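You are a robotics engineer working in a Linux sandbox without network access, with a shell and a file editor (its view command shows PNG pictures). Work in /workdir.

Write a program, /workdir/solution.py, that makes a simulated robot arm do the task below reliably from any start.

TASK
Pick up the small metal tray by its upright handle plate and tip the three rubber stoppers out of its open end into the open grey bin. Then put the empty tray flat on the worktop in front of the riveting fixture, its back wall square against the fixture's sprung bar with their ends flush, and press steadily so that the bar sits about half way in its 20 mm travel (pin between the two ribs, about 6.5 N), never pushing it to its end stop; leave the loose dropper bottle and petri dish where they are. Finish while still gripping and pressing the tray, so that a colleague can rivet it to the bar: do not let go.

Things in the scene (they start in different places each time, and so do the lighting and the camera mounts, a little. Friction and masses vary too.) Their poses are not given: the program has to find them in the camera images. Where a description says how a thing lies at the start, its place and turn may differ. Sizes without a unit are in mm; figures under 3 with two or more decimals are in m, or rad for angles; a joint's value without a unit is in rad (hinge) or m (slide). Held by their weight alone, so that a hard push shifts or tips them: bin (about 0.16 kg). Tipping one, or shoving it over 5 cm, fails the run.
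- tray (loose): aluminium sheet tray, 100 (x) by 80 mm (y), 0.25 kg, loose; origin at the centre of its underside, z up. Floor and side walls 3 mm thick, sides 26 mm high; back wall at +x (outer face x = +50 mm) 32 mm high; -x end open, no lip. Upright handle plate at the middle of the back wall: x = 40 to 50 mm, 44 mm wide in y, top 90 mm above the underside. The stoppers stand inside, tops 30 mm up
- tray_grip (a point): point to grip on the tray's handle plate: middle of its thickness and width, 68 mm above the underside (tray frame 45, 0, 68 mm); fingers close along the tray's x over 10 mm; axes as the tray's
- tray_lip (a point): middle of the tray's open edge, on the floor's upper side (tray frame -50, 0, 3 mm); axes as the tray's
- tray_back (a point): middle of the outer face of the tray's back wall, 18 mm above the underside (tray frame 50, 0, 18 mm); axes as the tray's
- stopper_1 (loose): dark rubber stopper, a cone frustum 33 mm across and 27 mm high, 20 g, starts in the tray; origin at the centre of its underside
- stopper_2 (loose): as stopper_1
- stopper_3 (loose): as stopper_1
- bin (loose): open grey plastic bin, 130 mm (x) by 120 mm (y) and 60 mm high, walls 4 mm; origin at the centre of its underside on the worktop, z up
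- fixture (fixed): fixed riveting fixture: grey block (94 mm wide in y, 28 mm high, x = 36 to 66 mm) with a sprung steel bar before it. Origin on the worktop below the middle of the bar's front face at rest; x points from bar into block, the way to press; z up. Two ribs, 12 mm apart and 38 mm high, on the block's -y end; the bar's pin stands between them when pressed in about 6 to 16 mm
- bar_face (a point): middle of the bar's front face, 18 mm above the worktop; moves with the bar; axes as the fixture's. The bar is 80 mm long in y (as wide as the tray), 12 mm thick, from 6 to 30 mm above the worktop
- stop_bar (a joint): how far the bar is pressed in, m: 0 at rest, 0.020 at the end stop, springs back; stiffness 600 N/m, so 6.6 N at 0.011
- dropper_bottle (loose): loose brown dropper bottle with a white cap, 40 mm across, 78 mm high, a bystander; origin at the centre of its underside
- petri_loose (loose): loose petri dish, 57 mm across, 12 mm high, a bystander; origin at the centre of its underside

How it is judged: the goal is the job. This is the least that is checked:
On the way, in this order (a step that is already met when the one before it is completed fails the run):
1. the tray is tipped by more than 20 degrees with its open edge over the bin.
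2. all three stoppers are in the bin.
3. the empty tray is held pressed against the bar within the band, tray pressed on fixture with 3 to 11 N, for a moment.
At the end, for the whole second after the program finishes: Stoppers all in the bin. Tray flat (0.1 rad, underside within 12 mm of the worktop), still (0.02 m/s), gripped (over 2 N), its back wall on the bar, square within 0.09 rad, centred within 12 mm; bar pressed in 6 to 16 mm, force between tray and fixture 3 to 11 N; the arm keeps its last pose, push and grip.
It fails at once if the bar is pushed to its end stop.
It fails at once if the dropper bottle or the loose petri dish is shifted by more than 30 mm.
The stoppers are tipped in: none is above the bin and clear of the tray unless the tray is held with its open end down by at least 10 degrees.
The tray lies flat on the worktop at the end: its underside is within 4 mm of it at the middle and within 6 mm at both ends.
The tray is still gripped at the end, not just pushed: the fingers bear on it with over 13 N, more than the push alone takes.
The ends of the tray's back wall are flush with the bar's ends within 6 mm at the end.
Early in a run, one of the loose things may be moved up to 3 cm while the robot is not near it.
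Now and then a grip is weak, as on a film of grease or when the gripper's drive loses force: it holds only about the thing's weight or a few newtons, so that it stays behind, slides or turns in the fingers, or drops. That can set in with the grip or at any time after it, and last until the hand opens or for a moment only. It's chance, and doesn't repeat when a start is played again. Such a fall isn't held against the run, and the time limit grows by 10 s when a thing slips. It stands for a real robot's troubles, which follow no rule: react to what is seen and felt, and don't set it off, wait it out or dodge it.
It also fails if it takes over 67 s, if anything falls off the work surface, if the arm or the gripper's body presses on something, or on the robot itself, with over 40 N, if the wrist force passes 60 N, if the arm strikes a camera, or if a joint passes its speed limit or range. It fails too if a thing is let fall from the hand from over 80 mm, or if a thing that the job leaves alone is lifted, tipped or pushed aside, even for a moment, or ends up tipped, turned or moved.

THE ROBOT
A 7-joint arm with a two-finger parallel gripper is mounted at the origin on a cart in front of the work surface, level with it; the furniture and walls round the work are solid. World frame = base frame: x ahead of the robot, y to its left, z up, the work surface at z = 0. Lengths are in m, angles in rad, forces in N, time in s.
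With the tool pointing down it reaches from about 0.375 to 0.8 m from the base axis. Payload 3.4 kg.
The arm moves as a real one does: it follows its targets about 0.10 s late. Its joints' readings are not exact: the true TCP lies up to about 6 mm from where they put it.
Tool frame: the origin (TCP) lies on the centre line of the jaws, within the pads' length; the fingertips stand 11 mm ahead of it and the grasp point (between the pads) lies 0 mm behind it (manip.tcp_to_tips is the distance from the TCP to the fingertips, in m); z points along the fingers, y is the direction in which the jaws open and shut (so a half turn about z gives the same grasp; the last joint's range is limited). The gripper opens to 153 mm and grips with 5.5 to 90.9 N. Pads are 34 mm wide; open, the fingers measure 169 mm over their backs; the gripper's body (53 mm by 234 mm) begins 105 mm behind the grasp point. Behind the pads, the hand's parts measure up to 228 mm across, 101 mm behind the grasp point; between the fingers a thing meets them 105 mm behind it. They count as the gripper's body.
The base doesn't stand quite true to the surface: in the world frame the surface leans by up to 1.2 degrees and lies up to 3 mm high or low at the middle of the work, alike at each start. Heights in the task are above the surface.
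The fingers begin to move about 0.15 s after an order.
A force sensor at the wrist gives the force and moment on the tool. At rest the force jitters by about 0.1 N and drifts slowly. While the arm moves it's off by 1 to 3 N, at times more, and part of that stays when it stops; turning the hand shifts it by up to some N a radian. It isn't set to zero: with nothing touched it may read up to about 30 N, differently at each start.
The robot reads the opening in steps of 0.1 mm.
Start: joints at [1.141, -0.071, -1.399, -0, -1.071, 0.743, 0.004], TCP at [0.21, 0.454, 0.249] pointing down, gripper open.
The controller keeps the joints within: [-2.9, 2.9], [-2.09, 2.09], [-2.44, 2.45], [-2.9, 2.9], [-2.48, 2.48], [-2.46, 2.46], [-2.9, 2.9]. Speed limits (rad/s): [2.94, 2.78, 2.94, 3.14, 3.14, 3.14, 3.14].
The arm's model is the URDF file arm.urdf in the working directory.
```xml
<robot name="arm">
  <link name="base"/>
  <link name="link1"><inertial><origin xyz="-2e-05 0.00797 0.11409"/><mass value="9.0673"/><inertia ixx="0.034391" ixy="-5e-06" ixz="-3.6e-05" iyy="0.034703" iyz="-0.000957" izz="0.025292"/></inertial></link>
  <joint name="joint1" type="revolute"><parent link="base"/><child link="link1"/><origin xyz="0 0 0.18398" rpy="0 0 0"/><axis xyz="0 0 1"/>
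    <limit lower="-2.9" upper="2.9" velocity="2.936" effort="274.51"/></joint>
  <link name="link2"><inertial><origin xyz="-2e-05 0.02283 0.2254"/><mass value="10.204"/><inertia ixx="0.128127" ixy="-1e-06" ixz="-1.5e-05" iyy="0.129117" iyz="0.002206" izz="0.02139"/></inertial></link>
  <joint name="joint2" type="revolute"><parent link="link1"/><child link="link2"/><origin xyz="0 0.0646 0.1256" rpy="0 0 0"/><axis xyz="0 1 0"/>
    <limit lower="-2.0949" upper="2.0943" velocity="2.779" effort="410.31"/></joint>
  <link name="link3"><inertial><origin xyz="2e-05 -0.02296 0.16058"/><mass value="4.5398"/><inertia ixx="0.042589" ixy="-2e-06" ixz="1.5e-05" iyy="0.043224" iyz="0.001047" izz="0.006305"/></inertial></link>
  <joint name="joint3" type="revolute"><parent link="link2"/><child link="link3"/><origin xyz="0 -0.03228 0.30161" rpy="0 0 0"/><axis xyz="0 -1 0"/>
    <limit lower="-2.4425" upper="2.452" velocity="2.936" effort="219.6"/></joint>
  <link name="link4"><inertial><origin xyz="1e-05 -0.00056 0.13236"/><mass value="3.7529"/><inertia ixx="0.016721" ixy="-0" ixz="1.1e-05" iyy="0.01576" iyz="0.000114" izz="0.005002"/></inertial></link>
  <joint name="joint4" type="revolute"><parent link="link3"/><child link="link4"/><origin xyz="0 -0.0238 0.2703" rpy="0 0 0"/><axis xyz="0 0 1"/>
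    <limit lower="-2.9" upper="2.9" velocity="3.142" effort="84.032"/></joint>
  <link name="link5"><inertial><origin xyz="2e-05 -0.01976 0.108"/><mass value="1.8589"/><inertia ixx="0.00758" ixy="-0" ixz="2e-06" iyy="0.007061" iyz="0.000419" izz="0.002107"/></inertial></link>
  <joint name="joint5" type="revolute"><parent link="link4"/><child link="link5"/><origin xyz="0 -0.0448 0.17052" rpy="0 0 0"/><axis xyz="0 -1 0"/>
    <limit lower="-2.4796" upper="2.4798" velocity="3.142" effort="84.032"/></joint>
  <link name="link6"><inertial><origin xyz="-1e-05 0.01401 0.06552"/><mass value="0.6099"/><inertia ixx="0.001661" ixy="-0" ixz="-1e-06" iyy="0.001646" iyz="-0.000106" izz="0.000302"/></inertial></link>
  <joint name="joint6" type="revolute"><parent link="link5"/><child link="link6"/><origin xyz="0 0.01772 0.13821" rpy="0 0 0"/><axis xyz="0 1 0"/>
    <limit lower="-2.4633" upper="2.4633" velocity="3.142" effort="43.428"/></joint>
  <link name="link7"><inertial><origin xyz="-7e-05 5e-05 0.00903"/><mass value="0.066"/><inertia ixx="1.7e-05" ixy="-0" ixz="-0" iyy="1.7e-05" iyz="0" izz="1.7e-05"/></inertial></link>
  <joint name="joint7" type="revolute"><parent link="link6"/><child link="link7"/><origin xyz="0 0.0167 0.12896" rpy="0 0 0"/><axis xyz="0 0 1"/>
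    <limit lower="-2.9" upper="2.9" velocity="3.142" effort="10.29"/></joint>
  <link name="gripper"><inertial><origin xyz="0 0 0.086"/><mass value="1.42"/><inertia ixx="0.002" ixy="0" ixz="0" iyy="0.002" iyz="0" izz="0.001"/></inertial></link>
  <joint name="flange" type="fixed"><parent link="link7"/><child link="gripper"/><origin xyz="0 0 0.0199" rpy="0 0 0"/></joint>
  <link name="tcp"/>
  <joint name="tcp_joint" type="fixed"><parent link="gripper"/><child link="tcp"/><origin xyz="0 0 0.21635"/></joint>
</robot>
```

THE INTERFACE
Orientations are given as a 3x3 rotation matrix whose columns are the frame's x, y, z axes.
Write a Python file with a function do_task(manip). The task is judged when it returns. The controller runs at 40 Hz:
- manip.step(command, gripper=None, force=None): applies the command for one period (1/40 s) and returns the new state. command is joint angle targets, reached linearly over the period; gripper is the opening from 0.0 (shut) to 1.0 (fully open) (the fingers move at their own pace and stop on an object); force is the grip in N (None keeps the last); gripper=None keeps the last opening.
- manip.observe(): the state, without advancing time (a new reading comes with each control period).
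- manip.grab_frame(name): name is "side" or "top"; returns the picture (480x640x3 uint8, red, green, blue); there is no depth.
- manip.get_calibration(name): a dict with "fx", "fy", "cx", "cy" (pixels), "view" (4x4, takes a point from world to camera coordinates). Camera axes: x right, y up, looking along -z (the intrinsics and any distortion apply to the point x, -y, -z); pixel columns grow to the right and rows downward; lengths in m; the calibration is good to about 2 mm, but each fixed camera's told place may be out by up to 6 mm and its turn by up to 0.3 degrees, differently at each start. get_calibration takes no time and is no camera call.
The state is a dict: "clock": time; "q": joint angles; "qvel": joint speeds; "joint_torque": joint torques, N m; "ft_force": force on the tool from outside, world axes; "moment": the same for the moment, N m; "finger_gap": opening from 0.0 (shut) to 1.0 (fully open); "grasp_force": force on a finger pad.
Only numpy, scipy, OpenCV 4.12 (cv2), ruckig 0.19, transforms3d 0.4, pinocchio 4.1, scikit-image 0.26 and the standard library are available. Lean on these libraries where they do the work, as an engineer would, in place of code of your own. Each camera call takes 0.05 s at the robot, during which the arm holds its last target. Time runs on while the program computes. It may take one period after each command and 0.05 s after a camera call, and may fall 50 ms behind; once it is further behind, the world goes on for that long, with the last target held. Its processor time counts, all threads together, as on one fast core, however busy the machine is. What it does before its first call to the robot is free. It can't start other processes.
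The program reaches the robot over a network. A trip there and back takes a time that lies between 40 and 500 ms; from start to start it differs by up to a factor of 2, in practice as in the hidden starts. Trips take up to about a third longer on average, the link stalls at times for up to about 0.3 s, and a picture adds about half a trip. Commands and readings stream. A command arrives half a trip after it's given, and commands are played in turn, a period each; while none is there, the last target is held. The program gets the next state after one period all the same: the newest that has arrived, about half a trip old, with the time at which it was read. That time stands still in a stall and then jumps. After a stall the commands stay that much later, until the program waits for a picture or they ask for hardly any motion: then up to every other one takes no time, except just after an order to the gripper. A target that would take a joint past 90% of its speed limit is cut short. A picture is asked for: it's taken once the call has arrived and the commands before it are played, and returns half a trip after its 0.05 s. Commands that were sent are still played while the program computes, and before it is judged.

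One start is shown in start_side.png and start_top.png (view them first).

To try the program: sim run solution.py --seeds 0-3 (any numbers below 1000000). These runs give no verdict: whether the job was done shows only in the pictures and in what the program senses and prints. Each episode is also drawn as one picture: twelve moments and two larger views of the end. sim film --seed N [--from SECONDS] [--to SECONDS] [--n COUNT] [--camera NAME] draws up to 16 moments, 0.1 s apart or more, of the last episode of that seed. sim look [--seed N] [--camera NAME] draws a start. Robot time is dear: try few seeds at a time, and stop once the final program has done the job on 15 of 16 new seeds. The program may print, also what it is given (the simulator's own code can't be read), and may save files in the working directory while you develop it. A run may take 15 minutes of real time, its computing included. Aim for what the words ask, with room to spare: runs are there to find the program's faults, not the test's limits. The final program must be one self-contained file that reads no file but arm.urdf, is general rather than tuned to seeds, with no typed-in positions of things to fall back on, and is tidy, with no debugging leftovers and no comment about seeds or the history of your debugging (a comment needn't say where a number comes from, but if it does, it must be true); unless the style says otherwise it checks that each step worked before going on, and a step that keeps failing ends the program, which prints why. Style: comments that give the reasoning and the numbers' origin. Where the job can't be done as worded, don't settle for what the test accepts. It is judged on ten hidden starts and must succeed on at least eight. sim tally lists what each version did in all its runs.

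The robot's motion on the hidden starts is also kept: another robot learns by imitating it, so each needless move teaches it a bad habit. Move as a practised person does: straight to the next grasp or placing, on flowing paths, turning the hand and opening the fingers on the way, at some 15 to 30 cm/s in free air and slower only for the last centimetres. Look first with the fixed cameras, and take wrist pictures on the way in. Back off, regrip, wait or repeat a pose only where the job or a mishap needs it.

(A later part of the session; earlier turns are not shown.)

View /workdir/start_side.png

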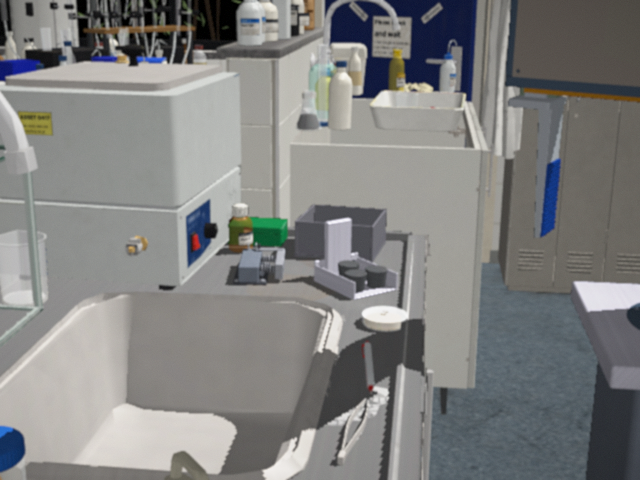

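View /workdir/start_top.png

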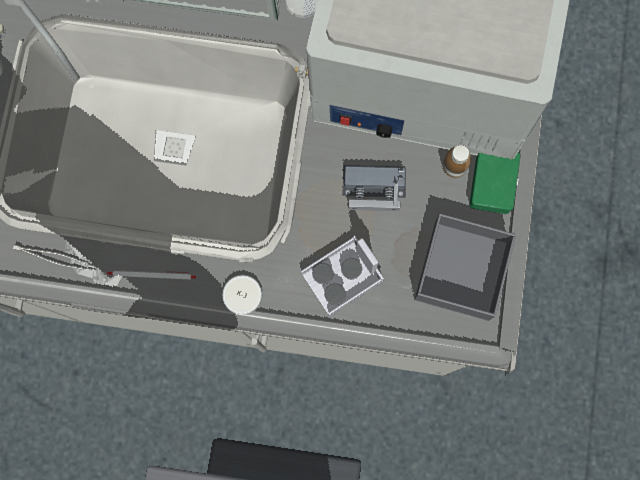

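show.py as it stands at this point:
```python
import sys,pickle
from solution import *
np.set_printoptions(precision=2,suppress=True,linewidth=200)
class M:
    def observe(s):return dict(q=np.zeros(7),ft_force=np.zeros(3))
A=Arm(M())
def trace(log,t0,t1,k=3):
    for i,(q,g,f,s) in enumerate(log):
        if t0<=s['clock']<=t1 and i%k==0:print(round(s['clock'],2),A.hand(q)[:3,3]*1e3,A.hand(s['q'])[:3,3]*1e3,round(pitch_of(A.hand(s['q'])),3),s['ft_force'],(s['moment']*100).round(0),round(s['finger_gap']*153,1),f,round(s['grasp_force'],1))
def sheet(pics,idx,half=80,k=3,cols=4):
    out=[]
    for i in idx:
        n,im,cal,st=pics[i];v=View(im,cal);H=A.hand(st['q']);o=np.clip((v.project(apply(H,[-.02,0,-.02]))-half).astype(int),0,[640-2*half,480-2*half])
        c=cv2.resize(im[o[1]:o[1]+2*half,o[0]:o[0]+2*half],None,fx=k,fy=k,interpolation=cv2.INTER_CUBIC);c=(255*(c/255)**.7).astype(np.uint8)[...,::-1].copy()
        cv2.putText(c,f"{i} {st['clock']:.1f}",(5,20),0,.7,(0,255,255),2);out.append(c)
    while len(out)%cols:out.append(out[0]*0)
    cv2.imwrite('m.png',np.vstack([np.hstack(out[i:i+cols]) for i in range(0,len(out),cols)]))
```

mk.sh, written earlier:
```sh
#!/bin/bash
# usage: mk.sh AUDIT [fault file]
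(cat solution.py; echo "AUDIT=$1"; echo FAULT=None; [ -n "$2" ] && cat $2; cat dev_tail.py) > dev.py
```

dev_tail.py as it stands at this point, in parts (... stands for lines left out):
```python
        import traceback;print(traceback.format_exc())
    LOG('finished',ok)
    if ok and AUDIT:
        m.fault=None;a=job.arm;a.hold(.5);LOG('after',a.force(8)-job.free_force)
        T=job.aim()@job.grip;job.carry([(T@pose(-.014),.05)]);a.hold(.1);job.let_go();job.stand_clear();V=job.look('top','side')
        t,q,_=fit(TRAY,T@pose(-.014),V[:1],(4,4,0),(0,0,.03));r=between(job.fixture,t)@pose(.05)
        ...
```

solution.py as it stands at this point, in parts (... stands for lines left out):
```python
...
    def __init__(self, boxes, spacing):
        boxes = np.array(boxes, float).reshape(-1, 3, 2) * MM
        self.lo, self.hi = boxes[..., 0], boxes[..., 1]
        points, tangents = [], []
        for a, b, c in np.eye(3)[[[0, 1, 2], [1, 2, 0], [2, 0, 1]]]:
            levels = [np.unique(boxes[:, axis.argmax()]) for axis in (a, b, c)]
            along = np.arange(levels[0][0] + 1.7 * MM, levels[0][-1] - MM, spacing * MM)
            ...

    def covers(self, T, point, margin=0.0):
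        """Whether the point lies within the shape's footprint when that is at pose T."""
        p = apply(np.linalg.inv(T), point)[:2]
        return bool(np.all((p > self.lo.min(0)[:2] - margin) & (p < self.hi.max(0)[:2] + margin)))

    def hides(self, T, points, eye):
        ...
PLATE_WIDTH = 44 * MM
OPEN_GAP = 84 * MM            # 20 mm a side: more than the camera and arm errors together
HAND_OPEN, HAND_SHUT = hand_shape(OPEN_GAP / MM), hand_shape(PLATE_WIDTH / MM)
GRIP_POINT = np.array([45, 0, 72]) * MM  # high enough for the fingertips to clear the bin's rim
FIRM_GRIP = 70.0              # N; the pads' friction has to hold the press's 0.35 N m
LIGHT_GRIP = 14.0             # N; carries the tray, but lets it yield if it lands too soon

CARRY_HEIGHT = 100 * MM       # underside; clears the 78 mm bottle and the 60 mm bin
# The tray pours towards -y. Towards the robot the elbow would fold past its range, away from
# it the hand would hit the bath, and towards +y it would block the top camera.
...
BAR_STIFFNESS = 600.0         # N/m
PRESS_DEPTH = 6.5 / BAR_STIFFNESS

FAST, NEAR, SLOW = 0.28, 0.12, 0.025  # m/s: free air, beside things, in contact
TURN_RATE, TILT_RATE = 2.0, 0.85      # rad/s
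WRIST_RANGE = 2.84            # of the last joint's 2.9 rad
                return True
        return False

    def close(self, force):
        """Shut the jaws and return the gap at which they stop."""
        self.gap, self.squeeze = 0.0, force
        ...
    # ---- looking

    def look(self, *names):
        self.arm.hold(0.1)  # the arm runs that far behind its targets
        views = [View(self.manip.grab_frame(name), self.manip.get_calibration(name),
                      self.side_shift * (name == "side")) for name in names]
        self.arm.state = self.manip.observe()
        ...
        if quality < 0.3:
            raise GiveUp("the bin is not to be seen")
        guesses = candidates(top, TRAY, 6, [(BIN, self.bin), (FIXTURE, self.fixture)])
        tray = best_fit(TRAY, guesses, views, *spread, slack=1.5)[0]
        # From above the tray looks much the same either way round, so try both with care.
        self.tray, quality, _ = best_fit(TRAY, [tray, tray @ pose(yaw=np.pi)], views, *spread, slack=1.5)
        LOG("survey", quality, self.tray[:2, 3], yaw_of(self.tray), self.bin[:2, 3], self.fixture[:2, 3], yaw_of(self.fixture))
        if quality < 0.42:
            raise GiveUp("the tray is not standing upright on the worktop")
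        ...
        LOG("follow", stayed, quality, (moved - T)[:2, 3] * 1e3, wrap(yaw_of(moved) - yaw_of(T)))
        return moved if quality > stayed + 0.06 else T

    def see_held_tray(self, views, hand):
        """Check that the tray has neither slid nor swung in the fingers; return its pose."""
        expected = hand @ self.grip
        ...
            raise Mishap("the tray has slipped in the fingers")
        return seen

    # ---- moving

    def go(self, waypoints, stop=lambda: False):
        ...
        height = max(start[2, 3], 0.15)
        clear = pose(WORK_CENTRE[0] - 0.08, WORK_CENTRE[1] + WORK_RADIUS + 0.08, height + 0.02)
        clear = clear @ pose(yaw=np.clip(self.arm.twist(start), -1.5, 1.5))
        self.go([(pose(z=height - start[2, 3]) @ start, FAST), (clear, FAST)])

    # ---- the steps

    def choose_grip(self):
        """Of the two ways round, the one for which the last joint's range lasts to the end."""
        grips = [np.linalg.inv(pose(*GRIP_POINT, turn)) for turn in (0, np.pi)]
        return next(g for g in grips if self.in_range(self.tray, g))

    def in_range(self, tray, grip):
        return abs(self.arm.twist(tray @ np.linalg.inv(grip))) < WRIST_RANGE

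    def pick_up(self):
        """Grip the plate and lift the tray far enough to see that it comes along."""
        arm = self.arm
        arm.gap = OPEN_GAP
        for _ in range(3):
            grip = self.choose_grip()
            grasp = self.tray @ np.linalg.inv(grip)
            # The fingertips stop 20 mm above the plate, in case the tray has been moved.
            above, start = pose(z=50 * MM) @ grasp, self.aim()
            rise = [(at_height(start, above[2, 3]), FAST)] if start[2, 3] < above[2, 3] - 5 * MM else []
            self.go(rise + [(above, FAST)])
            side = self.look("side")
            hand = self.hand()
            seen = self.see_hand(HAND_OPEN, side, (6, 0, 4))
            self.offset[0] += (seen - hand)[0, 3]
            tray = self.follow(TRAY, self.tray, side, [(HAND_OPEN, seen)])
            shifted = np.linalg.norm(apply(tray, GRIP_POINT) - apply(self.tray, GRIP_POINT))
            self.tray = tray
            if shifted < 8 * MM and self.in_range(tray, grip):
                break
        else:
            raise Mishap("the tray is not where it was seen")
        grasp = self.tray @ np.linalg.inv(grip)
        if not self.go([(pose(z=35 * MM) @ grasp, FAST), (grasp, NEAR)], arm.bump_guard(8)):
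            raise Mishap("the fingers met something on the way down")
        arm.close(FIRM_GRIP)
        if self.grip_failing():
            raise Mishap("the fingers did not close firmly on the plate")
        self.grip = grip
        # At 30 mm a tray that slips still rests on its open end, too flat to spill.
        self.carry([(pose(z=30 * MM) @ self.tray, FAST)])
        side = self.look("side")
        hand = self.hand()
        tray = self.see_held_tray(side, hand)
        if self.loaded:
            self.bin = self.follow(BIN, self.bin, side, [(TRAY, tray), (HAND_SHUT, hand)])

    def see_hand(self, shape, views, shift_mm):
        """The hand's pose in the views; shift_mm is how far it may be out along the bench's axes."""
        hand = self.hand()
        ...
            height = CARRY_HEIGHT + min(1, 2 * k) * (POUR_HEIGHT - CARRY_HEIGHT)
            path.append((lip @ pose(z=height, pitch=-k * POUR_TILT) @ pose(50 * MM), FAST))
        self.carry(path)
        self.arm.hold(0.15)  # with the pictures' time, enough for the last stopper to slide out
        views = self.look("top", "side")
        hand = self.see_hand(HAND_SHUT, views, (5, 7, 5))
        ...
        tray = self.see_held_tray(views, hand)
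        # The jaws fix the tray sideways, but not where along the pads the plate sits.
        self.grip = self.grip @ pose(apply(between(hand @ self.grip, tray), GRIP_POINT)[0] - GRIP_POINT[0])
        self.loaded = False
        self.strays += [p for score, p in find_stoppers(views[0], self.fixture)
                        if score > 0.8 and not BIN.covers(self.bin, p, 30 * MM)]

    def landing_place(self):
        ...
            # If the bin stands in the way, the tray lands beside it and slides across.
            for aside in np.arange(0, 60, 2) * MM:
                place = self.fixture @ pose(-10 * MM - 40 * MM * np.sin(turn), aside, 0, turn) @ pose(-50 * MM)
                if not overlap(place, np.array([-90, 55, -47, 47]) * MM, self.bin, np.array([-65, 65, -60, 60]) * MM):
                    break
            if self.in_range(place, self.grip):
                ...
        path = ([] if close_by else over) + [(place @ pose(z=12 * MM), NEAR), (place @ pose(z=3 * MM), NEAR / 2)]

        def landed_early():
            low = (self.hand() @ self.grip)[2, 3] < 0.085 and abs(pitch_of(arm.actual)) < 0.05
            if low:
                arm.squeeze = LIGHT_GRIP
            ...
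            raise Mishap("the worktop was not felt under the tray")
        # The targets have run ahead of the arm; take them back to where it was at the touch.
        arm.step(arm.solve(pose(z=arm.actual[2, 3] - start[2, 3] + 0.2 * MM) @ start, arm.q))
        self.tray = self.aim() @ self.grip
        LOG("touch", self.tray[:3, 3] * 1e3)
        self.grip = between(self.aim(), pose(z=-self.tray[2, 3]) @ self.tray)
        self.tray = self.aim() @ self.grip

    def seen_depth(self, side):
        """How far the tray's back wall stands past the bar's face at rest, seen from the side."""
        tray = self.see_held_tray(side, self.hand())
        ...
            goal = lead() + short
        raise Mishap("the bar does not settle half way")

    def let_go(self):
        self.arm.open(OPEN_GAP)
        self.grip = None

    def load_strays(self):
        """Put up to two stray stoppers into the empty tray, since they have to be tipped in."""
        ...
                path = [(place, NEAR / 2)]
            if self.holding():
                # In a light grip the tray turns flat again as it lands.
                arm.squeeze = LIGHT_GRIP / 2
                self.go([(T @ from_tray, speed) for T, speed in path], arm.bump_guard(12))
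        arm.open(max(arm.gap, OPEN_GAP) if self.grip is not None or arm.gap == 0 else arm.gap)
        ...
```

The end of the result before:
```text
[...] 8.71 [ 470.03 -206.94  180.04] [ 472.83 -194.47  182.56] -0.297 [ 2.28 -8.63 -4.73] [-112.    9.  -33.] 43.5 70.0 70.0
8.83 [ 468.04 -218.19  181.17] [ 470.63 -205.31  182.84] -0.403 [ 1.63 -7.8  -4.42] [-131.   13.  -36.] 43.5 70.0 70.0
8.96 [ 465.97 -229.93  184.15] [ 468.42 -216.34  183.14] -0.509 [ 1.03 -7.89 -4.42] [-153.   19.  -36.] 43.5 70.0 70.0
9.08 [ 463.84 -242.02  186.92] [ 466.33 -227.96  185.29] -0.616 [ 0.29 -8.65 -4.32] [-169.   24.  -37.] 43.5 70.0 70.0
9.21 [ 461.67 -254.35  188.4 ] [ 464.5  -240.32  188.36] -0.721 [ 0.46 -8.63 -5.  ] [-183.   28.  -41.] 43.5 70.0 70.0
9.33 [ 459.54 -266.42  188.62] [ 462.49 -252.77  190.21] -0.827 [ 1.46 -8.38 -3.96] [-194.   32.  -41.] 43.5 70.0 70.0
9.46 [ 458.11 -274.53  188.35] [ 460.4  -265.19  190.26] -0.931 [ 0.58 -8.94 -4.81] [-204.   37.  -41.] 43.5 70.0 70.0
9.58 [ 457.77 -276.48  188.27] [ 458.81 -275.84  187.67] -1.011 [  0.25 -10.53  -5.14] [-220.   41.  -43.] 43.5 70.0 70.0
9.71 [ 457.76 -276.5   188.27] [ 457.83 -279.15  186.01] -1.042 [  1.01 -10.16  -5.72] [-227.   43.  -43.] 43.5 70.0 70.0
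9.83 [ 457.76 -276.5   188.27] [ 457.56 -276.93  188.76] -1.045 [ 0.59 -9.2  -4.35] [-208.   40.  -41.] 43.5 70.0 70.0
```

```bash
cd /workdir; cat > t6.py <<'E'
from show import *
np.set_printoptions(precision=3)
log,pics,F=pickle.load(open('ex.pkl','rb'))
G=np.linalg.inv(pose(.045,0,.068))
def rep(tag,V,q,G):
    H=A.hand(q);h,qh,_=fit(HAND_SHUT,H,V,(5,5*(len(V)>1),5),bench_axes=True)
    h2,q2,_=fit(HAND_SHUT,h,V,(2,0,2),(0,.02,0))
    t,qt,_=max((fit(TRAY,h@G@about(GRIP_POINT,pose(pitch=p)),V,(4,1,3),(0,.04,0),pivot=GRIP_POINT,screens=[(HAND_SHUT,h)]) for p in(-.05,0,.05)),key=lambda f:f[1])
    c=between(h@G@pose(*GRIP_POINT),t@pose(*GRIP_POINT))
    print(tag,'hand',round(qh,2),(h-H)[:3,3]*1e3,'hp',round(pitch_of(between(H,h2)),3),'tray',round(qt,2),c[:3,3]*1e3,round(pitch_of(c),3))
for t in('grasp','lift','over','tipped','low','end'):
    p=pics[t];V=[View(p[c],p[c+'_cal'],np.array([.6,-1.5])*(c=='side')) for c in(('top','side') if t=='tipped' else('side',))];rep(t,V,p['q'],G)
G=np.linalg.inv(pose(*GRIP_POINT))
for f,sh,idx in(('r1799221461355470208',(-6.3,2.),([3],[4,5],[6],[7],[11],[12],[13],[17],[18],[19])),('r1799221366682924243',(-2.2,1.5),([3],[4,5],[6],[7]))):
    log,pics,L=pickle.load(open(f'runs/{f}.pkl','rb'));print()
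    for I in idx: rep(I,[View(pics[i][1],pics[i][2],np.array(sh)*(pics[i][0]=='side')) for i in I],pics[I[-1]][3]['q'],G)
E
python t6.py
```

```text
grasp hand 0.54 [-3.15   0.     2.149] hp 0.004 tray 0.55 [3.338 0.699 0.452] 0.01
lift hand 0.54 [-3.065 -0.     1.957] hp -0.0 tray 0.48 [ 2.623  0.913 -0.075] 0.025
over hand 0.44 [-2.423 -0.     1.449] hp 0.003 tray 0.5 [-0.686 -0.424  0.462] -0.007
tipped hand 0.48 [-0.549 -3.67   4.279] hp 0.001 tray 0.59 [3.546 1.067 1.462] 0.015
low hand 0.55 [-2.433 -0.     1.361] hp 0.002 tray 0.36 [ 2.545 -0.138 -0.226] 0.017
end hand 0.57 [-2.738  0.     1.344] hp 0.001 tray 0.38 [ 3.04  -0.046 -0.467] 0.038

[3] hand 0.46 [-6.782  0.    -4.134] hp 0.016 tray 0.54 [-4.535 -0.065  2.754] 0.004
[4, 5] hand 0.48 [-7.377  2.03  -1.612] hp -0.001 tray 0.61 [-1.822 -0.038  2.542] 0.032
[6] hand 0.51 [-9.516 -0.    -3.851] hp 0.002 tray 0.46 [-2.416  0.294  2.378] 0.053
[7] hand 0.5 [-9.198 -0.    -4.052] hp 0.011 tray 0.45 [-3.81  -0.614  2.946] 0.066
[11] hand 0.5 [-6.952 -0.    -2.973] hp 0.006 tray 0.48 [0.448 0.21  3.164] 0.005
[12] hand 0.53 [-8.151  0.    -4.315] hp 0.007 tray 0.48 [-0.604 -0.444  3.015] 0.008
[13] hand 0.51 [-9.523  0.    -4.155] hp 0.006 tray 0.46 [ 0.922 -0.658  2.776] 0.029
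[17] hand 0.52 [-6.731  0.    -2.397] hp 0.007 tray 0.47 [-0.479 -0.461  2.827] -0.003
[18] hand 0.51 [-9.068  0.    -3.563] hp -0.0 tray 0.44 [9.361 0.517 1.025] 0.013
[19] hand 0.55 [-9.717 -0.    -3.795] hp 0.001 tray 0.5 [ 6.914 -0.233  1.091] 0.083

[3] hand 0.49 [-3.702 -0.     0.734] hp -0.007 tray 0.43 [0.185 0.167 3.91 ] -0.021
[4, 5] hand 0.46 [-2.711  0.992  1.42 ] hp 0.006 tray 0.62 [1.876 0.709 2.692] 0.018
[6] hand 0.55 [-6.304 -0.     0.002] hp 0.005 tray 0.57 [ 0.911 -0.304 -1.06 ] 0.023
[7] hand 0.52 [-6.379 -0.    -0.051] hp 0.007 tray 0.56 [ 1.301 -0.521 -1.151] 0.033
```

```bash
cd /workdir; python - <<'E'
s=open('solution.py').read()
def rep(a,b):
    global s
    assert s.count(a)==1,(s.count(a),a); s=s.replace(a,b)
def between_(a,b,new):
    global s
    i=s.index(a);j=s.index(b,i);s=s[:i]+new+s[j:]
between_("GRIP_POINT = np","CARRY_HEIGHT =",'''PLATE = np.array([45, 0, 70]) * MM  # middle of the part of the plate that the pads hold
BACK = np.array([50, 0, 18]) * MM   # where the back wall meets the bar
FIRM_GRIP = 88.0              # N; the pads' friction has to hold the press's 0.3 N m
LIGHT_GRIP = 20.0             # N; carries the tray, but lets it yield if it lands too soon

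''')
rep("GRIP_POINT = np" if False else "FAST, NEAR, SLOW = 0.28, 0.12, 0.025","FAST, NEAR, SLOW = 0.28, 0.12, 0.035")
rep('''        self.arm.hold(0.1)  # the arm runs that far behind its targets
''','')
rep('''    def close(self, force):''','''    def settle(self, distance):
        """Wait for the arm, which runs some 0.2 s behind, to come this close to its target."""
        recent = deque([np.inf], maxlen=3)

        def there():
            recent.append(np.linalg.norm((self.actual - self.target)[:3, 3]))
            return max(recent) < distance

        self.hold(0.5, there)

    def close(self, force):''')
rep('''        self.tray, quality, _ = best_fit(TRAY, [tray, tray @ pose(yaw=np.pi)], views, *spread, slack=1.5)
''','''        self.tray, quality, more = best_fit(TRAY, [tray, tray @ pose(yaw=np.pi)], views, *spread, slack=2)
        # Heights go by the tray, whose foot isn't hidden behind the sink's rim as the fixture's is.
        self.side_shift[1] += more[1]
''')
rep("*spread, slack=1.5)[0]","*spread, slack=2)[0]")
between_("    def see_held_tray","    # ---- moving",'''    def see_hand(self, shape, views):
        """The hand's pose in the views. The side camera alone can't tell its y."""
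        hand = self.hand()
        seen, quality, _ = fit(shape, hand, views, (5, 7 * (len(views) > 1), 5), bench_axes=True)
        LOG("hand", quality, (seen - hand)[:3, 3] * 1e3, (seen - self.arm.actual)[:3, 3] * 1e3)
        if quality < 0.25:
            raise Mishap("the hand is not to be seen where it should be")
        return seen

    def see_held_tray(self, views, hand):
        """Check that the tray has neither slid nor swung in the fingers; return its pose."""
        expected = hand @ self.grip
        options = dict(shift_mm=(4, 1, 3), turn=(0, 0.04, 0), pivot=PLATE, screens=[(HAND_SHUT, hand)])
        seen, quality, _ = fit(TRAY, expected, views, **options)
        # Let loose, the tray hangs with its open end 0.45 rad down, or it slides out downwards.
        hang = -0.45 - pitch_of(expected)
        slips = [expected @ about(PLATE, pose(pitch=hang * k)) for k in (0.33, 0.67, 1)]
        slips += [pose(z=-drop * MM) @ expected for drop in (14, 28)]
        other = max((fit(TRAY, T, views, passes=1, **options) for T in slips), key=lambda f: f[1])
        if other[1] > quality + 0.03:
            seen = other[0]
        change = between(expected @ pose(*PLATE), seen @ pose(*PLATE))
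        LOG("held", quality, other[1], change[:3, 3] * 1e3, pitch_of(change), pitch_of(seen))
        if abs(pitch_of(change)) > 0.09 or abs(change[2, 3]) > 7 * MM:
            raise Mishap("the tray has slipped in the fingers")
        return seen

    def note_grip(self, hand, tray):
        """Take over where along the pads, and at what pitch, the tray is seen to sit."""
        change = between(hand @ self.grip @ pose(*PLATE), tray @ pose(*PLATE))
        self.grip = self.grip @ about(PLATE, pose(change[0, 3], pitch=pitch_of(change)))

''')
between_("    def choose_grip","    def in_range",'''    def choose_grip(self):
        """The tray's pose in the hand: the way round that suits the end, if the last joint allows.

        A low grip gives the pads more plate and the push less leverage; a high one keeps the
        open fingers above the rim of a bin that stands close by.
        """
        cramped = overlap(self.tray, np.array([18, 72, -60, 60]) * MM, self.bin, BIN.footprint)
        grips = [np.linalg.inv(pose(PLATE[0], 0, (75 if cramped else 60) * MM, turn)) for turn in (0, np.pi)]
        return next(g for g in grips if self.in_range(self.tray, g))

''')
rep('''        points, tangents = [], []
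''','''        self.footprint = np.c_[self.lo.min(0), self.hi.max(0)][:2].ravel()
        points, tangents = [], []
''')
rep('''        p = apply(np.linalg.inv(T), point)[:2]
        return bool(np.all((p > self.lo.min(0)[:2] - margin) & (p < self.hi.max(0)[:2] + margin)))''','''        x, y, _ = apply(np.linalg.inv(T), point)
        x0, x1, y0, y1 = self.footprint
        return x0 - margin < x < x1 + margin and y0 - margin < y < y1 + margin''')
rep("np.array([-65, 65, -60, 60]) * MM):","BIN.footprint):")
between_("    def pick_up","    def pour",'''    def pick_up(self):
        """Grip the plate and lift the tray far enough to see that it comes along."""
        arm = self.arm
        arm.gap = OPEN_GAP
        for _ in range(3):
            grip = self.choose_grip()
            # The fingertips stop 15 mm above the plate for a look, in case the tray has been moved.
            above, start = at_height(self.tray @ np.linalg.inv(grip), 116 * MM), self.aim()
            rise = [(at_height(start, above[2, 3]), FAST)] if start[2, 3] < 105 * MM else []
            self.go(rise + [(above, FAST)])
            arm.settle(2 * MM)
            side = self.look("side")
            hand = self.see_hand(HAND_OPEN, side)
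            self.offset += (hand - self.hand())[:3, 3]
            tray = self.follow(TRAY, self.tray, side, [(HAND_OPEN, hand)])
            shifted = np.linalg.norm(apply(tray, PLATE) - apply(self.tray, PLATE))
            self.tray = tray
            if shifted < 8 * MM and self.in_range(tray, grip):
                break
        else:
            raise Mishap("the tray is not where it was seen")
        grasp = self.tray @ np.linalg.inv(grip)
        if not self.go([(at_height(grasp, 105 * MM), FAST), (grasp, NEAR)], arm.bump_guard(8)):
            raise Mishap("the fingers met something on the way down")
        arm.close(FIRM_GRIP)
        if self.grip_failing():
            raise Mishap("the fingers did not close firmly on the plate")
        self.grip = grip
        # At 30 mm a tray that slips still rests on its open end, too flat to spill.
        self.carry([(pose(z=30 * MM) @ self.tray, FAST)])
        arm.hold(0.1)
        side = self.look("side")
        hand = self.see_hand(HAND_SHUT, side)
        tray = self.see_held_tray(side, hand)
        if self.loaded:
            self.bin = self.follow(BIN, self.bin, side, [(TRAY, tray), (HAND_SHUT, hand)])

''')
between_("        self.arm.hold(0.15)  # with","        self.loaded = False",'''        self.arm.hold(0.15)  # the last stopper slides out meanwhile
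        self.arm.settle(1.2 * MM)
        views = self.look("side", "top")
        hand = self.see_hand(HAND_SHUT, views)
        self.offset[1] += (hand - self.hand())[1, 3]
        self.offset_known = True
        self.note_grip(hand, self.see_held_tray(views, hand))
''')
rep("find_stoppers(views[0], self.fixture)\n","find_stoppers(views[1], self.fixture)\n")
rep("< 0.085 and abs","< 70 * MM and abs")
between_("    def seen_depth","    def let_go",'''    def depth(self, tray):
        """How far the tray's back wall stands past the bar's face at rest."""
        return apply(between(self.fixture, tray), BACK)[0]

    def load(self, count):
        """What the tray pushes with, in the fixture's axes: x into the bar, -z onto the worktop."""
        return (self.free_force - self.arm.force(count)) @ self.fixture[:3, :3]

    def see_standing_tray(self):
        """Bring offset and grip up to date from a side picture of the tray on the worktop."""
        side = self.look("side")
        hand = self.see_hand(HAND_SHUT, side)
        tray = self.see_held_tray(side, hand)
        self.offset[0] += (hand - self.hand())[0, 3]
        self.note_grip(hand, tray)
        self.ground_grip()
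        return tray, side[0]

    def ground_grip(self):
        """The tray's lower end is on the worktop, which says how deep it sits in the fingers."""
        tray = self.aim() @ self.grip
        lowest = apply(tray, [(-50 * MM, 0, 0), (50 * MM, 0, 0)])[:, 2].min()
        self.grip = between(self.aim(), pose(z=-lowest) @ tray)

    def push(self):
        """Line the tray up, level it and slide it in until the bar is half way.

        The arm yields by millimetres under the push and would dig the tray into the worktop, so
        depth and height are steered by what is felt and not set beforehand.
        """
        arm, from_tray = self.arm, np.linalg.inv(self.grip)
        heel = between(self.fixture, self.aim() @ self.grip @ pose(50 * MM))
        (sent, aside, height), pitch = heel[:3, 3], pitch_of(heel)
        line_up = max(0.5, abs(aside) / 0.03)
        speed, lift, on_the_way = 0.0, 0.0, deque([0.0], maxlen=9)
        for t in np.arange(PERIOD, line_up + 3, PERIOD):
            load, depth = self.load(3), self.depth(self.hand() @ self.grip)
            # Friction blurs the force and pixels blur the depth, so go by the mean of the two.
            short = PRESS_DEPTH - (depth + load[0] / BAR_STIFFNESS) / 2
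            wanted = np.clip(5 * (short - sum(on_the_way)), -SLOW, SLOW)
            if t < line_up - 0.5:
                wanted = 0.0
            speed += np.clip(wanted - speed, -0.3 * PERIOD, 0.2 * PERIOD)
            on_the_way.append(speed * PERIOD)
            # Whatever is felt, the target stays short of the end stop.
            sent = min(sent + speed * PERIOD, 17 * MM)
            # The worktop should bear about 2 N, most of the tray's weight.
            lift = np.clip(lift + 0.35 * MM * PERIOD * (-load[2] - 2), -2 * MM, 2 * MM)
            left = (1 + np.cos(np.pi * min(t / line_up, 1))) / 2
            tray = self.fixture @ pose(sent, aside * left, height * left + lift, pitch=pitch * left) @ pose(-50 * MM)
            arm.step(arm.solve(pose(*-self.offset) @ tray @ from_tray, arm.q))
            if self.grip_failing():
                raise Mishap("the grip is failing")
            if t > line_up and abs(short) < 0.8 * MM and abs(speed) < 0.003:
                break

    def press(self):
        """Press the tray into the bar. Returns False if it turns out not to be empty."""
        tray, side = self.see_standing_tray()
        LOG("dark", dark_share(side, tray), "depth", self.depth(tray))
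        if dark_share(side, tray) > 0.1:
            self.loaded = True
            return False
        for _ in range(3):
            self.push()
            expected = self.depth(self.hand() @ self.grip)
            tray, _ = self.see_standing_tray()
            self.arm.hold(0.15)
            depth, force = self.depth(tray), self.load(6)[0]
            LOG("press", depth * 1e3, expected * 1e3, self.load(6), pitch_of(tray))
            if self.grip_failing() or depth < expected - 4.5 * MM:
                raise Mishap("the tray gave way in the fingers under the push")
            if abs(force / BAR_STIFFNESS - depth) > 7 * MM:
                raise Mishap(f"a push of {force:.1f} N does not go with a depth of {depth / MM:.0f} mm")
            # A pitch of 0.025 rad lifts one end by 2.5 mm.
            if abs(PRESS_DEPTH - (depth + force / BAR_STIFFNESS) / 2) < 1.8 * MM and abs(pitch_of(tray)) < 0.025:
                print(f"Holding the tray on the bar: {depth / MM:.1f} mm in, {force:.1f} N.")
                return True
        raise Mishap("the bar does not settle half way")

''')
between_("        self.tray = self.aim() @ self.grip\n        LOG","    def depth",'''        LOG("touch", (self.aim() @ self.grip)[:3, 3] * 1e3)
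        self.ground_grip()

''')
rep('''        self.arm.open(OPEN_GAP)
        self.grip = None
''','''        self.tray = at_height(self.aim() @ self.grip, 0)
        self.arm.open(OPEN_GAP)
        self.grip = None
''')
rep("arm.squeeze = LIGHT_GRIP / 2","arm.squeeze = 8.0")
rep('''        self.go([(pose(z=height - start[2, 3]) @ start, FAST), (clear, FAST)])
''','''        self.go([(pose(z=height - start[2, 3]) @ start, FAST), (clear, FAST)])
''')
open('solution.py','w').write(s)
t=open('dev_tail.py').read()
t=t.replace("a.hold(.5);LOG('after',a.force(8)-job.free_force)","a.hold(1.5);tr=job.see_standing_tray()[0];LOG('after',job.load(8),job.depth(tr)*1e3,pitch_of(tr))")
open('dev_tail.py','w').write(t)
E
grep -n GRIP_POINT solution.py; ./mk.sh 1; sim run dev.py --seeds 4,7,20
```

```text
seed 4: ran (57.23 s, 3.16 s of it while the program computed)
  peaks (forces smoothed over 0.04 s; joint_speed as a share of its limit): {'wrist_N': 14.37, 'joint_speed': 0.74}
  printed:
     0.21 survey 0.609 [ 0.463 -0.125] 1.217 [ 0.453 -0.288] [ 0.591 -0.054] -0.161
     0.21 stoppers 3 0 [] [0.92, 0.92, 0.91, 0.59]
     3.56 hand 0.424 [-6.944 -0.    -3.341] [-6.944 -0.    -3.341]
     3.56 follow 0.508 0.532 [  0.169 -10.269] 0.007
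     5.88 hand 0.454 [-0.304  0.     0.544] [-7.247 -0.    -2.797]
     5.88 held 0.554 0.498 [-4.625 -0.237  0.209] 0.003 0.001
     5.88 follow 0.381 0.632 [17.781 -9.223] 0.016
     8.72 hand 0.486 [-0.766  2.311  2.837] [-7.71   2.311 -0.504]
     8.72 held 0.626 0.599 [-1.453 -0.284 -0.731] 0.016 -1.028
    12.48 touch [531.862 -44.603   0.858]
    12.60 hand 0.493 [-1.983 -0.     0.801] [-8.927  2.311 -2.541]
    12.60 held 0.442 0.369 [-1.968  0.141  0.73 ] 0.033 0.031
    12.60 dark 0.0 depth -0.015
    Trying again: the grip is failing.
    15.32 survey 0.526 [ 0.528 -0.049] -0.129 [ 0.471 -0.295] [ 0.591 -0.054] -0.161
    15.32 stoppers 0 3 [] [0.9, 0.85, 0.84, 0.56]
    17.12 hand 0.52 [-0.12  -0.     1.384] [-9.047  2.311 -1.958]
    17.12 follow 0.465 0.491 [  1.111 -10.149] 0.014
    19.13 hand 0.528 [1.204 0.    2.626] [-7.843  2.311  0.668]
    19.13 held 0.469 0.406 [-0.608  0.274  1.998] -0.002 -0.006
    20.48 touch [531.861 -44.603   0.551]
    20.59 hand 0.518 [-0.05  -0.     1.312] [-9.097  2.311 -0.645]
    20.59 held 0.469 0.388 [-1.042  0.094  2.517] 0.011 0.009
    20.59 dark 0.0 depth -0.011
    Trying again: the grip is failing.
    23.31 survey 0.543 [ 0.531 -0.045] -0.175 [ 0.471 -0.295] [ 0.591 -0.054] -0.161
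    23.31 stoppers 0 3 [] [0.9, 0.85, 0.85, 0.57]
    25.10 hand 0.507 [ 0.494 -0.    -0.221] [-8.602  2.311 -2.179]
    25.10 follow 0.48 0.487 [  0.863 -10.026] 0.021
    27.12 hand 0.497 [0.834 0.    2.379] [-7.769  2.311  0.2  ]
    27.12 held 0.481 0.399 [ 0.977 -0.106  1.872] 0.008 0.004
    28.48 touch [ 5.31861e+02 -4.46030e+01  4.90000e-01]
    28.59 hand 0.505 [-1.5  0.   1.3] [-10.102   2.311  -0.879]
    28.59 held 0.475 0.391 [ 0.646 -0.167  1.784] 0.012 0.01
    28.59 dark 0.0 depth -0.011
    Trying again: the grip is failing.
    31.31 survey 0.487 [ 0.531 -0.046] -0.155 [ 0.471 -0.295] [ 0.591 -0.054] -0.161
    31.31 stoppers 0 3 [] [0.9, 0.85, 0.85, 0.57, 0.56]
    33.24 hand 0.503 [ 1.564 -0.     0.085] [-8.538  2.311 -2.094]
    33.24 follow 0.484 0.503 [ 0.996 -9.988] 0.014
    35.29 hand 0.527 [ 0.482 -0.     2.839] [-8.056  2.311  0.745]
    35.29 held 0.469 0.43 [ 1.603 -0.199  1.217] 0.01 0.006
    36.63 touch [ 5.31862e+02 -4.46030e+01  4.18000e-01]
    36.77 hand 0.512 [-1.523 -0.     0.987] [-10.062   2.311  -1.107]
    36.77 held 0.464 0.394 [1.226 0.144 2.086] 0.019 0.017
    36.77 dark 0.0 depth -0.011
    Trying again: the grip is failing.
    39.48 survey 0.513 [ 0.531 -0.047] -0.158 [ 0.471 -0.295] [ 0.591 -0.054] -0.161
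    39.48 stoppers 0 3 [] [0.9, 0.86, 0.85, 0.57, 0.56]
    41.25 hand 0.501 [1.023 0.    0.463] [-9.038  2.311 -1.631]
    41.25 follow 0.467 0.489 [  1.112 -10.141] 0.015
    43.27 hand 0.502 [1.747 0.    2.463] [-7.291  2.311  0.832]
    43.27 held 0.475 0.4 [-0.56  -0.138  1.977] 0.007 0.003
    44.56 touch [531.861 -44.603   0.544]
    44.68 hand 0.5 [-0.897  0.     0.999] [-9.935  2.311 -0.633]
    44.68 held 0.46 0.392 [ 0.758 -0.277  2.476] 0.014 0.013
    44.68 dark 0.0 depth -0.01
    Trying again: the grip is failing.
    47.41 survey 0.528 [ 0.532 -0.044] -0.171 [ 0.471 -0.295] [ 0.591 -0.054] -0.161
    47.41 stoppers 0 3 [] [0.9, 0.85, 0.85, 0.58]
    49.30 hand 0.513 [ 0.713 -0.    -0.793] [-9.222  2.311 -2.424]
    49.30 follow 0.49 0.504 [  0.464 -10.434] 0.019
    51.35 hand 0.501 [2.02  0.    2.701] [-7.203  2.311  0.277]
    51.35 held 0.468 0.426 [ 0.424 -0.347  1.084] 0.012 0.009
    52.67 touch [ 5.31861e+02 -4.46030e+01  4.89000e-01]
    52.79 hand 0.523 [-0.047 -0.     1.188] [-9.269  2.311 -1.236]
    52.79 held 0.466 0.38 [ 0.058 -0.191  1.711] 0.024 0.022
    52.79 dark 0.0 depth -0.01
    Trying again: the grip is failing.
    55.54 survey 0.528 [ 0.531 -0.047] -0.153 [ 0.471 -0.295] [ 0.591 -0.054] -0.161
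    55.54 stoppers 0 3 [] [0.91, 0.85, 0.85, 0.57]
    Stopping six tries were not enough
    55.54 finished False
    runs/r1799221744047861366.pkl
seed 7: ran (58.94 s, 3.12 s of it while the program computed)
  peaks (forces smoothed over 0.04 s; joint_speed as a share of its limit): {'wrist_N': 15.72, 'joint_speed': 0.7}
  printed:
     0.23 survey 0.633 [ 0.486 -0.125] 0.096 [ 0.492 -0.258] [ 0.584 -0.074] -0.101
     0.23 stoppers 3 0 [] [0.94, 0.93, 0.92]
     3.78 hand 0.538 [-1.559  0.    -3.275] [-1.559  0.    -3.275]
     3.78 follow 0.545 0.561 [-0.629  1.925] 0.006
     5.82 hand 0.582 [1.316 0.    1.463] [-0.243  0.    -1.812]
     5.82 held 0.514 0.51 [-0.732  0.588 -1.598] 0.009 0.005
     5.82 follow 0.492 0.57 [-16.385   7.775] -0.027
     8.90 hand 0.481 [ 1.964 -0.899  1.379] [ 0.405 -0.899 -1.896]
     8.90 held 0.574 0.548 [ 0.036 -1.172 -1.598] 0.012 -1.033
    12.91 touch [524.285 -67.753   0.549]
    13.28 hand 0.514 [ 0.263  0.    -0.125] [-1.296 -0.899 -3.401]
    13.28 held 0.441 0.357 [-0.03  -0.095  0.069] 0.033 0.033
    13.28 dark 0.0 depth -0.012
    Trying again: the grip is failing.
    16.12 survey 0.615 [ 0.525 -0.066] -0.085 [ 0.479 -0.265] [ 0.584 -0.074] -0.101
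    16.12 stoppers 0 3 [] [0.86, 0.82, 0.78, 0.73]
    18.05 hand 0.52 [-0.112 -0.     2.717] [-1.408 -0.899 -0.559]
    18.05 follow 0.468 0.469 [-0.184 -1.998] -0.006
    20.10 hand 0.526 [1.182 0.    2.514] [-0.226 -0.899  1.955]
    20.10 held 0.452 0.373 [ 2.02  -0.099  0.015] 0.034 0.03
    21.40 touch [ 5.24297e+02 -6.77550e+01  5.06000e-01]
    21.52 hand 0.518 [-0.126 -0.     0.434] [-1.534 -0.899 -0.125]
    21.52 held 0.445 0.356 [-0.14  -0.234  1.585] 0.03 0.029
    21.52 dark 0.0 depth -0.011
    Trying again: the grip is failing.
    24.35 survey 0.618 [ 0.524 -0.066] -0.069 [ 0.479 -0.265] [ 0.584 -0.074] -0.101
    24.35 stoppers 0 3 [] [0.85, 0.82, 0.76, 0.72]
    26.22 hand 0.49 [ 0.357 -0.     0.018] [-1.176 -0.899 -0.541]
    26.22 follow 0.464 0.472 [ 0.059 -1.389] -0.007
    28.28 hand 0.512 [ 1.185 -0.     2.54 ] [ 0.009 -0.899  1.999]
    28.28 held 0.456 0.344 [ 1.371 -0.212 -0.099] 0.032 0.028
    29.53 touch [524.295 -67.755   1.684]
    29.66 hand 0.524 [-0.82   0.     0.558] [-1.996 -0.899  0.017]
    29.66 held 0.455 0.377 [ 2.163 -0.174  1.776] 0.028 0.026
    29.66 dark 0.0 depth -0.009
    Trying again: the grip is failing.
    32.43 survey 0.612 [ 0.525 -0.065] -0.084 [ 0.479 -0.265] [ 0.584 -0.074] -0.101
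    32.43 stoppers 0 3 [] [0.86, 0.83, 0.76, 0.73, 0.61]
    34.29 hand 0.504 [ 0.769  0.    -0.115] [-1.228 -0.899 -0.657]
    34.29 follow 0.464 0.47 [-0.413  0.362] -0.002
    36.33 hand 0.522 [1.181 0.    2.519] [-0.046 -0.899  1.862]
    36.33 held 0.457 0.377 [ 1.312 -0.357 -0.232] 0.031 0.027
    37.68 touch [ 5.24297e+02 -6.77550e+01  5.11000e-01]
    37.81 hand 0.525 [-0.497  0.     0.447] [-1.724 -0.899 -0.209]
    37.81 held 0.452 0.365 [0.77  0.061 1.677] 0.03 0.028
    37.81 dark 0.0 depth -0.011
    Trying again: the grip is failing.
    40.58 survey 0.61 [ 0.524 -0.066] -0.075 [ 0.479 -0.265] [ 0.584 -0.074] -0.101
    40.58 stoppers 0 3 [] [0.85, 0.82, 0.77, 0.72]
    42.49 hand 0.493 [0.023 0.    0.229] [-1.701 -0.899 -0.427]
    42.49 follow 0.462 0.475 [-0.015  0.085] -0.014
    44.85 hand 0.527 [ 0.523 -0.     0.854] [-1.179 -0.899  0.427]
    44.85 held 0.46 0.378 [ 0.518 -0.475 -0.015] 0.033 0.025
    46.15 touch [524.297 -67.755   0.564]
    46.27 hand 0.524 [-0.059  0.     0.279] [-1.76  -0.899 -0.148]
    46.27 held 0.425 0.347 [ 0.211 -0.017  1.715] 0.027 0.025
    46.27 dark 0.0 depth -0.01
    Trying again: the grip is failing.
    49.05 survey 0.618 [ 0.524 -0.066] -0.073 [ 0.478 -0.265] [ 0.584 -0.074] -0.101
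    49.05 stoppers 0 3 [] [0.85, 0.82, 0.76, 0.72]
    50.90 hand 0.506 [ 0.5    0.    -0.156] [-1.26  -0.899 -0.583]
    50.90 follow 0.471 0.477 [-0.101 -0.57 ] -0.002
    52.95 hand 0.48 [ 1.057 -0.     2.418] [-0.203 -0.899  1.835]
    52.95 held 0.467 0.376 [ 1.255 -0.244  0.065] 0.031 0.027
    54.30 touch [524.297 -67.755   0.583]
    54.42 hand 0.532 [-0.512  0.     0.433] [-1.772 -0.899 -0.15 ]
    54.42 held 0.442 0.362 [ 0.8   -0.108  1.492] 0.03 0.028
    54.42 dark 0.0 depth -0.01
    Trying again: the grip is failing.
    57.25 survey 0.614 [ 0.524 -0.066] -0.073 [ 0.479 -0.265] [ 0.584 -0.074] -0.101
    57.25 stoppers 0 3 [] [0.85, 0.82, 0.77, 0.72, 0.6]
    Stopping six tries were not enough
    57.25 finished False
    runs/r1799221743631296968.pkl
seed 20: stopped at 35.78 s: the force at the wrist passed 60 N (35.78 s, 1.89 s of it while the program computed)
  peaks (forces smoothed over 0.04 s; joint_speed as a share of its limit): {'wrist_N': 63.43, 'joint_speed': 0.65}
  printed:
     0.24 survey 0.555 [ 0.457 -0.052] -1.606 [ 0.486 -0.23 ] [ 0.6   -0.132] 0.015
     0.24 stoppers 3 0 [] [0.93, 0.84, 0.83, 0.77, 0.75]
     3.66 hand 0.47 [-2.829 -0.    -1.432] [-2.829 -0.    -1.432]
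     3.66 follow 0.463 0.466 [ 1.138 -0.203] -0.002
     5.74 hand 0.503 [ 0.749 -0.     1.688] [-2.079 -0.     0.255]
     5.74 held 0.457 0.395 [-1.634  1.163  0.698] -0.014 -0.014
     5.74 follow 0.492 0.531 [ -0.903 -19.26 ] -0.006
     9.73 hand 0.404 [ 0.726 -5.538  6.554] [-2.103 -5.538  5.122]
     9.73 held 0.512 0.481 [-8.794  0.375 -1.794] 0.001 -1.044
    13.46 touch [ 540.191 -112.656    0.631]
    13.59 hand 0.559 [-0.197 -0.    -0.291] [-3.026 -5.538 -1.723]
    13.59 held 0.49 0.423 [ 4.476  0.27  -1.736] 0.035 0.034
    13.59 dark 0.0 depth -0.007
    Trying again: the grip is failing.
    16.62 survey 0.53 [ 0.542 -0.112] 0.009 [ 0.486 -0.253] [ 0.6   -0.132] 0.015
    16.62 stoppers 0 0 [] [0.75, 0.66, 0.64, 0.62, 0.61]
    18.70 hand 0.534 [-0.226  0.    -0.915] [-3.252 -5.538 -2.347]
    18.70 follow 0.484 0.494 [1.086 0.722] -0.017
    20.77 hand 0.569 [ 1.035 -0.     2.097] [-2.217 -5.538 -0.25 ]
    20.77 held 0.525 0.503 [ 0.775  0.172 -0.092] 0.004 0.001
    21.60 touch [ 540.504 -132.654    2.745]
    21.74 hand 0.56 [-0.525  0.     0.115] [-3.777 -5.538 -2.233]
    21.74 held 0.465 0.429 [ 1.6    0.577 -1.253] 0.015 0.016
    21.74 dark 0.0 depth -0.01
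    Trying again: the grip is failing.
    24.82 survey 0.564 [ 0.54  -0.132] 0.007 [ 0.486 -0.253] [ 0.6   -0.132] 0.015
    24.82 stoppers 0 0 [] [0.74, 0.65, 0.65, 0.63, 0.61]
    26.93 hand 0.531 [ 1.058 -0.     0.256] [-2.719 -5.538 -2.091]
    26.93 follow 0.505 0.506 [ 1.109 -0.212] -0.008
    28.99 hand 0.524 [0.545 0.    2.326] [-2.174 -5.538  0.235]
    28.99 held 0.472 0.443 [0.846 0.186 0.855] -0.005 -0.008
    30.32 touch [ 5.40500e+02 -1.32653e+02  4.21000e-01]
    30.46 hand 0.581 [-0.607  0.     0.686] [-3.326 -5.538 -1.406]
    30.46 held 0.459 0.448 [ 0.7    0.82  -0.196] -0.0 -0.002
    30.46 dark 0.0 depth -0.009
    Trying again: the grip is failing.
    33.51 survey 0.564 [ 0.541 -0.132] 0.019 [ 0.486 -0.253] [ 0.6   -0.132] 0.015
    33.51 stoppers 0 0 [array([ 0.653, -0.073,  0.   ])] [0.75, 0.65, 0.63, 0.59]
    Trying again: the fingers met something beside a stray stopper.
seed 4 drawn, picture: /workdir/pics/film_30_4.png
seed 7 drawn, picture: /workdir/pics/film_30_7.png
seed 20 drawn, picture: /workdir/pics/film_30_20.png
3 run
```

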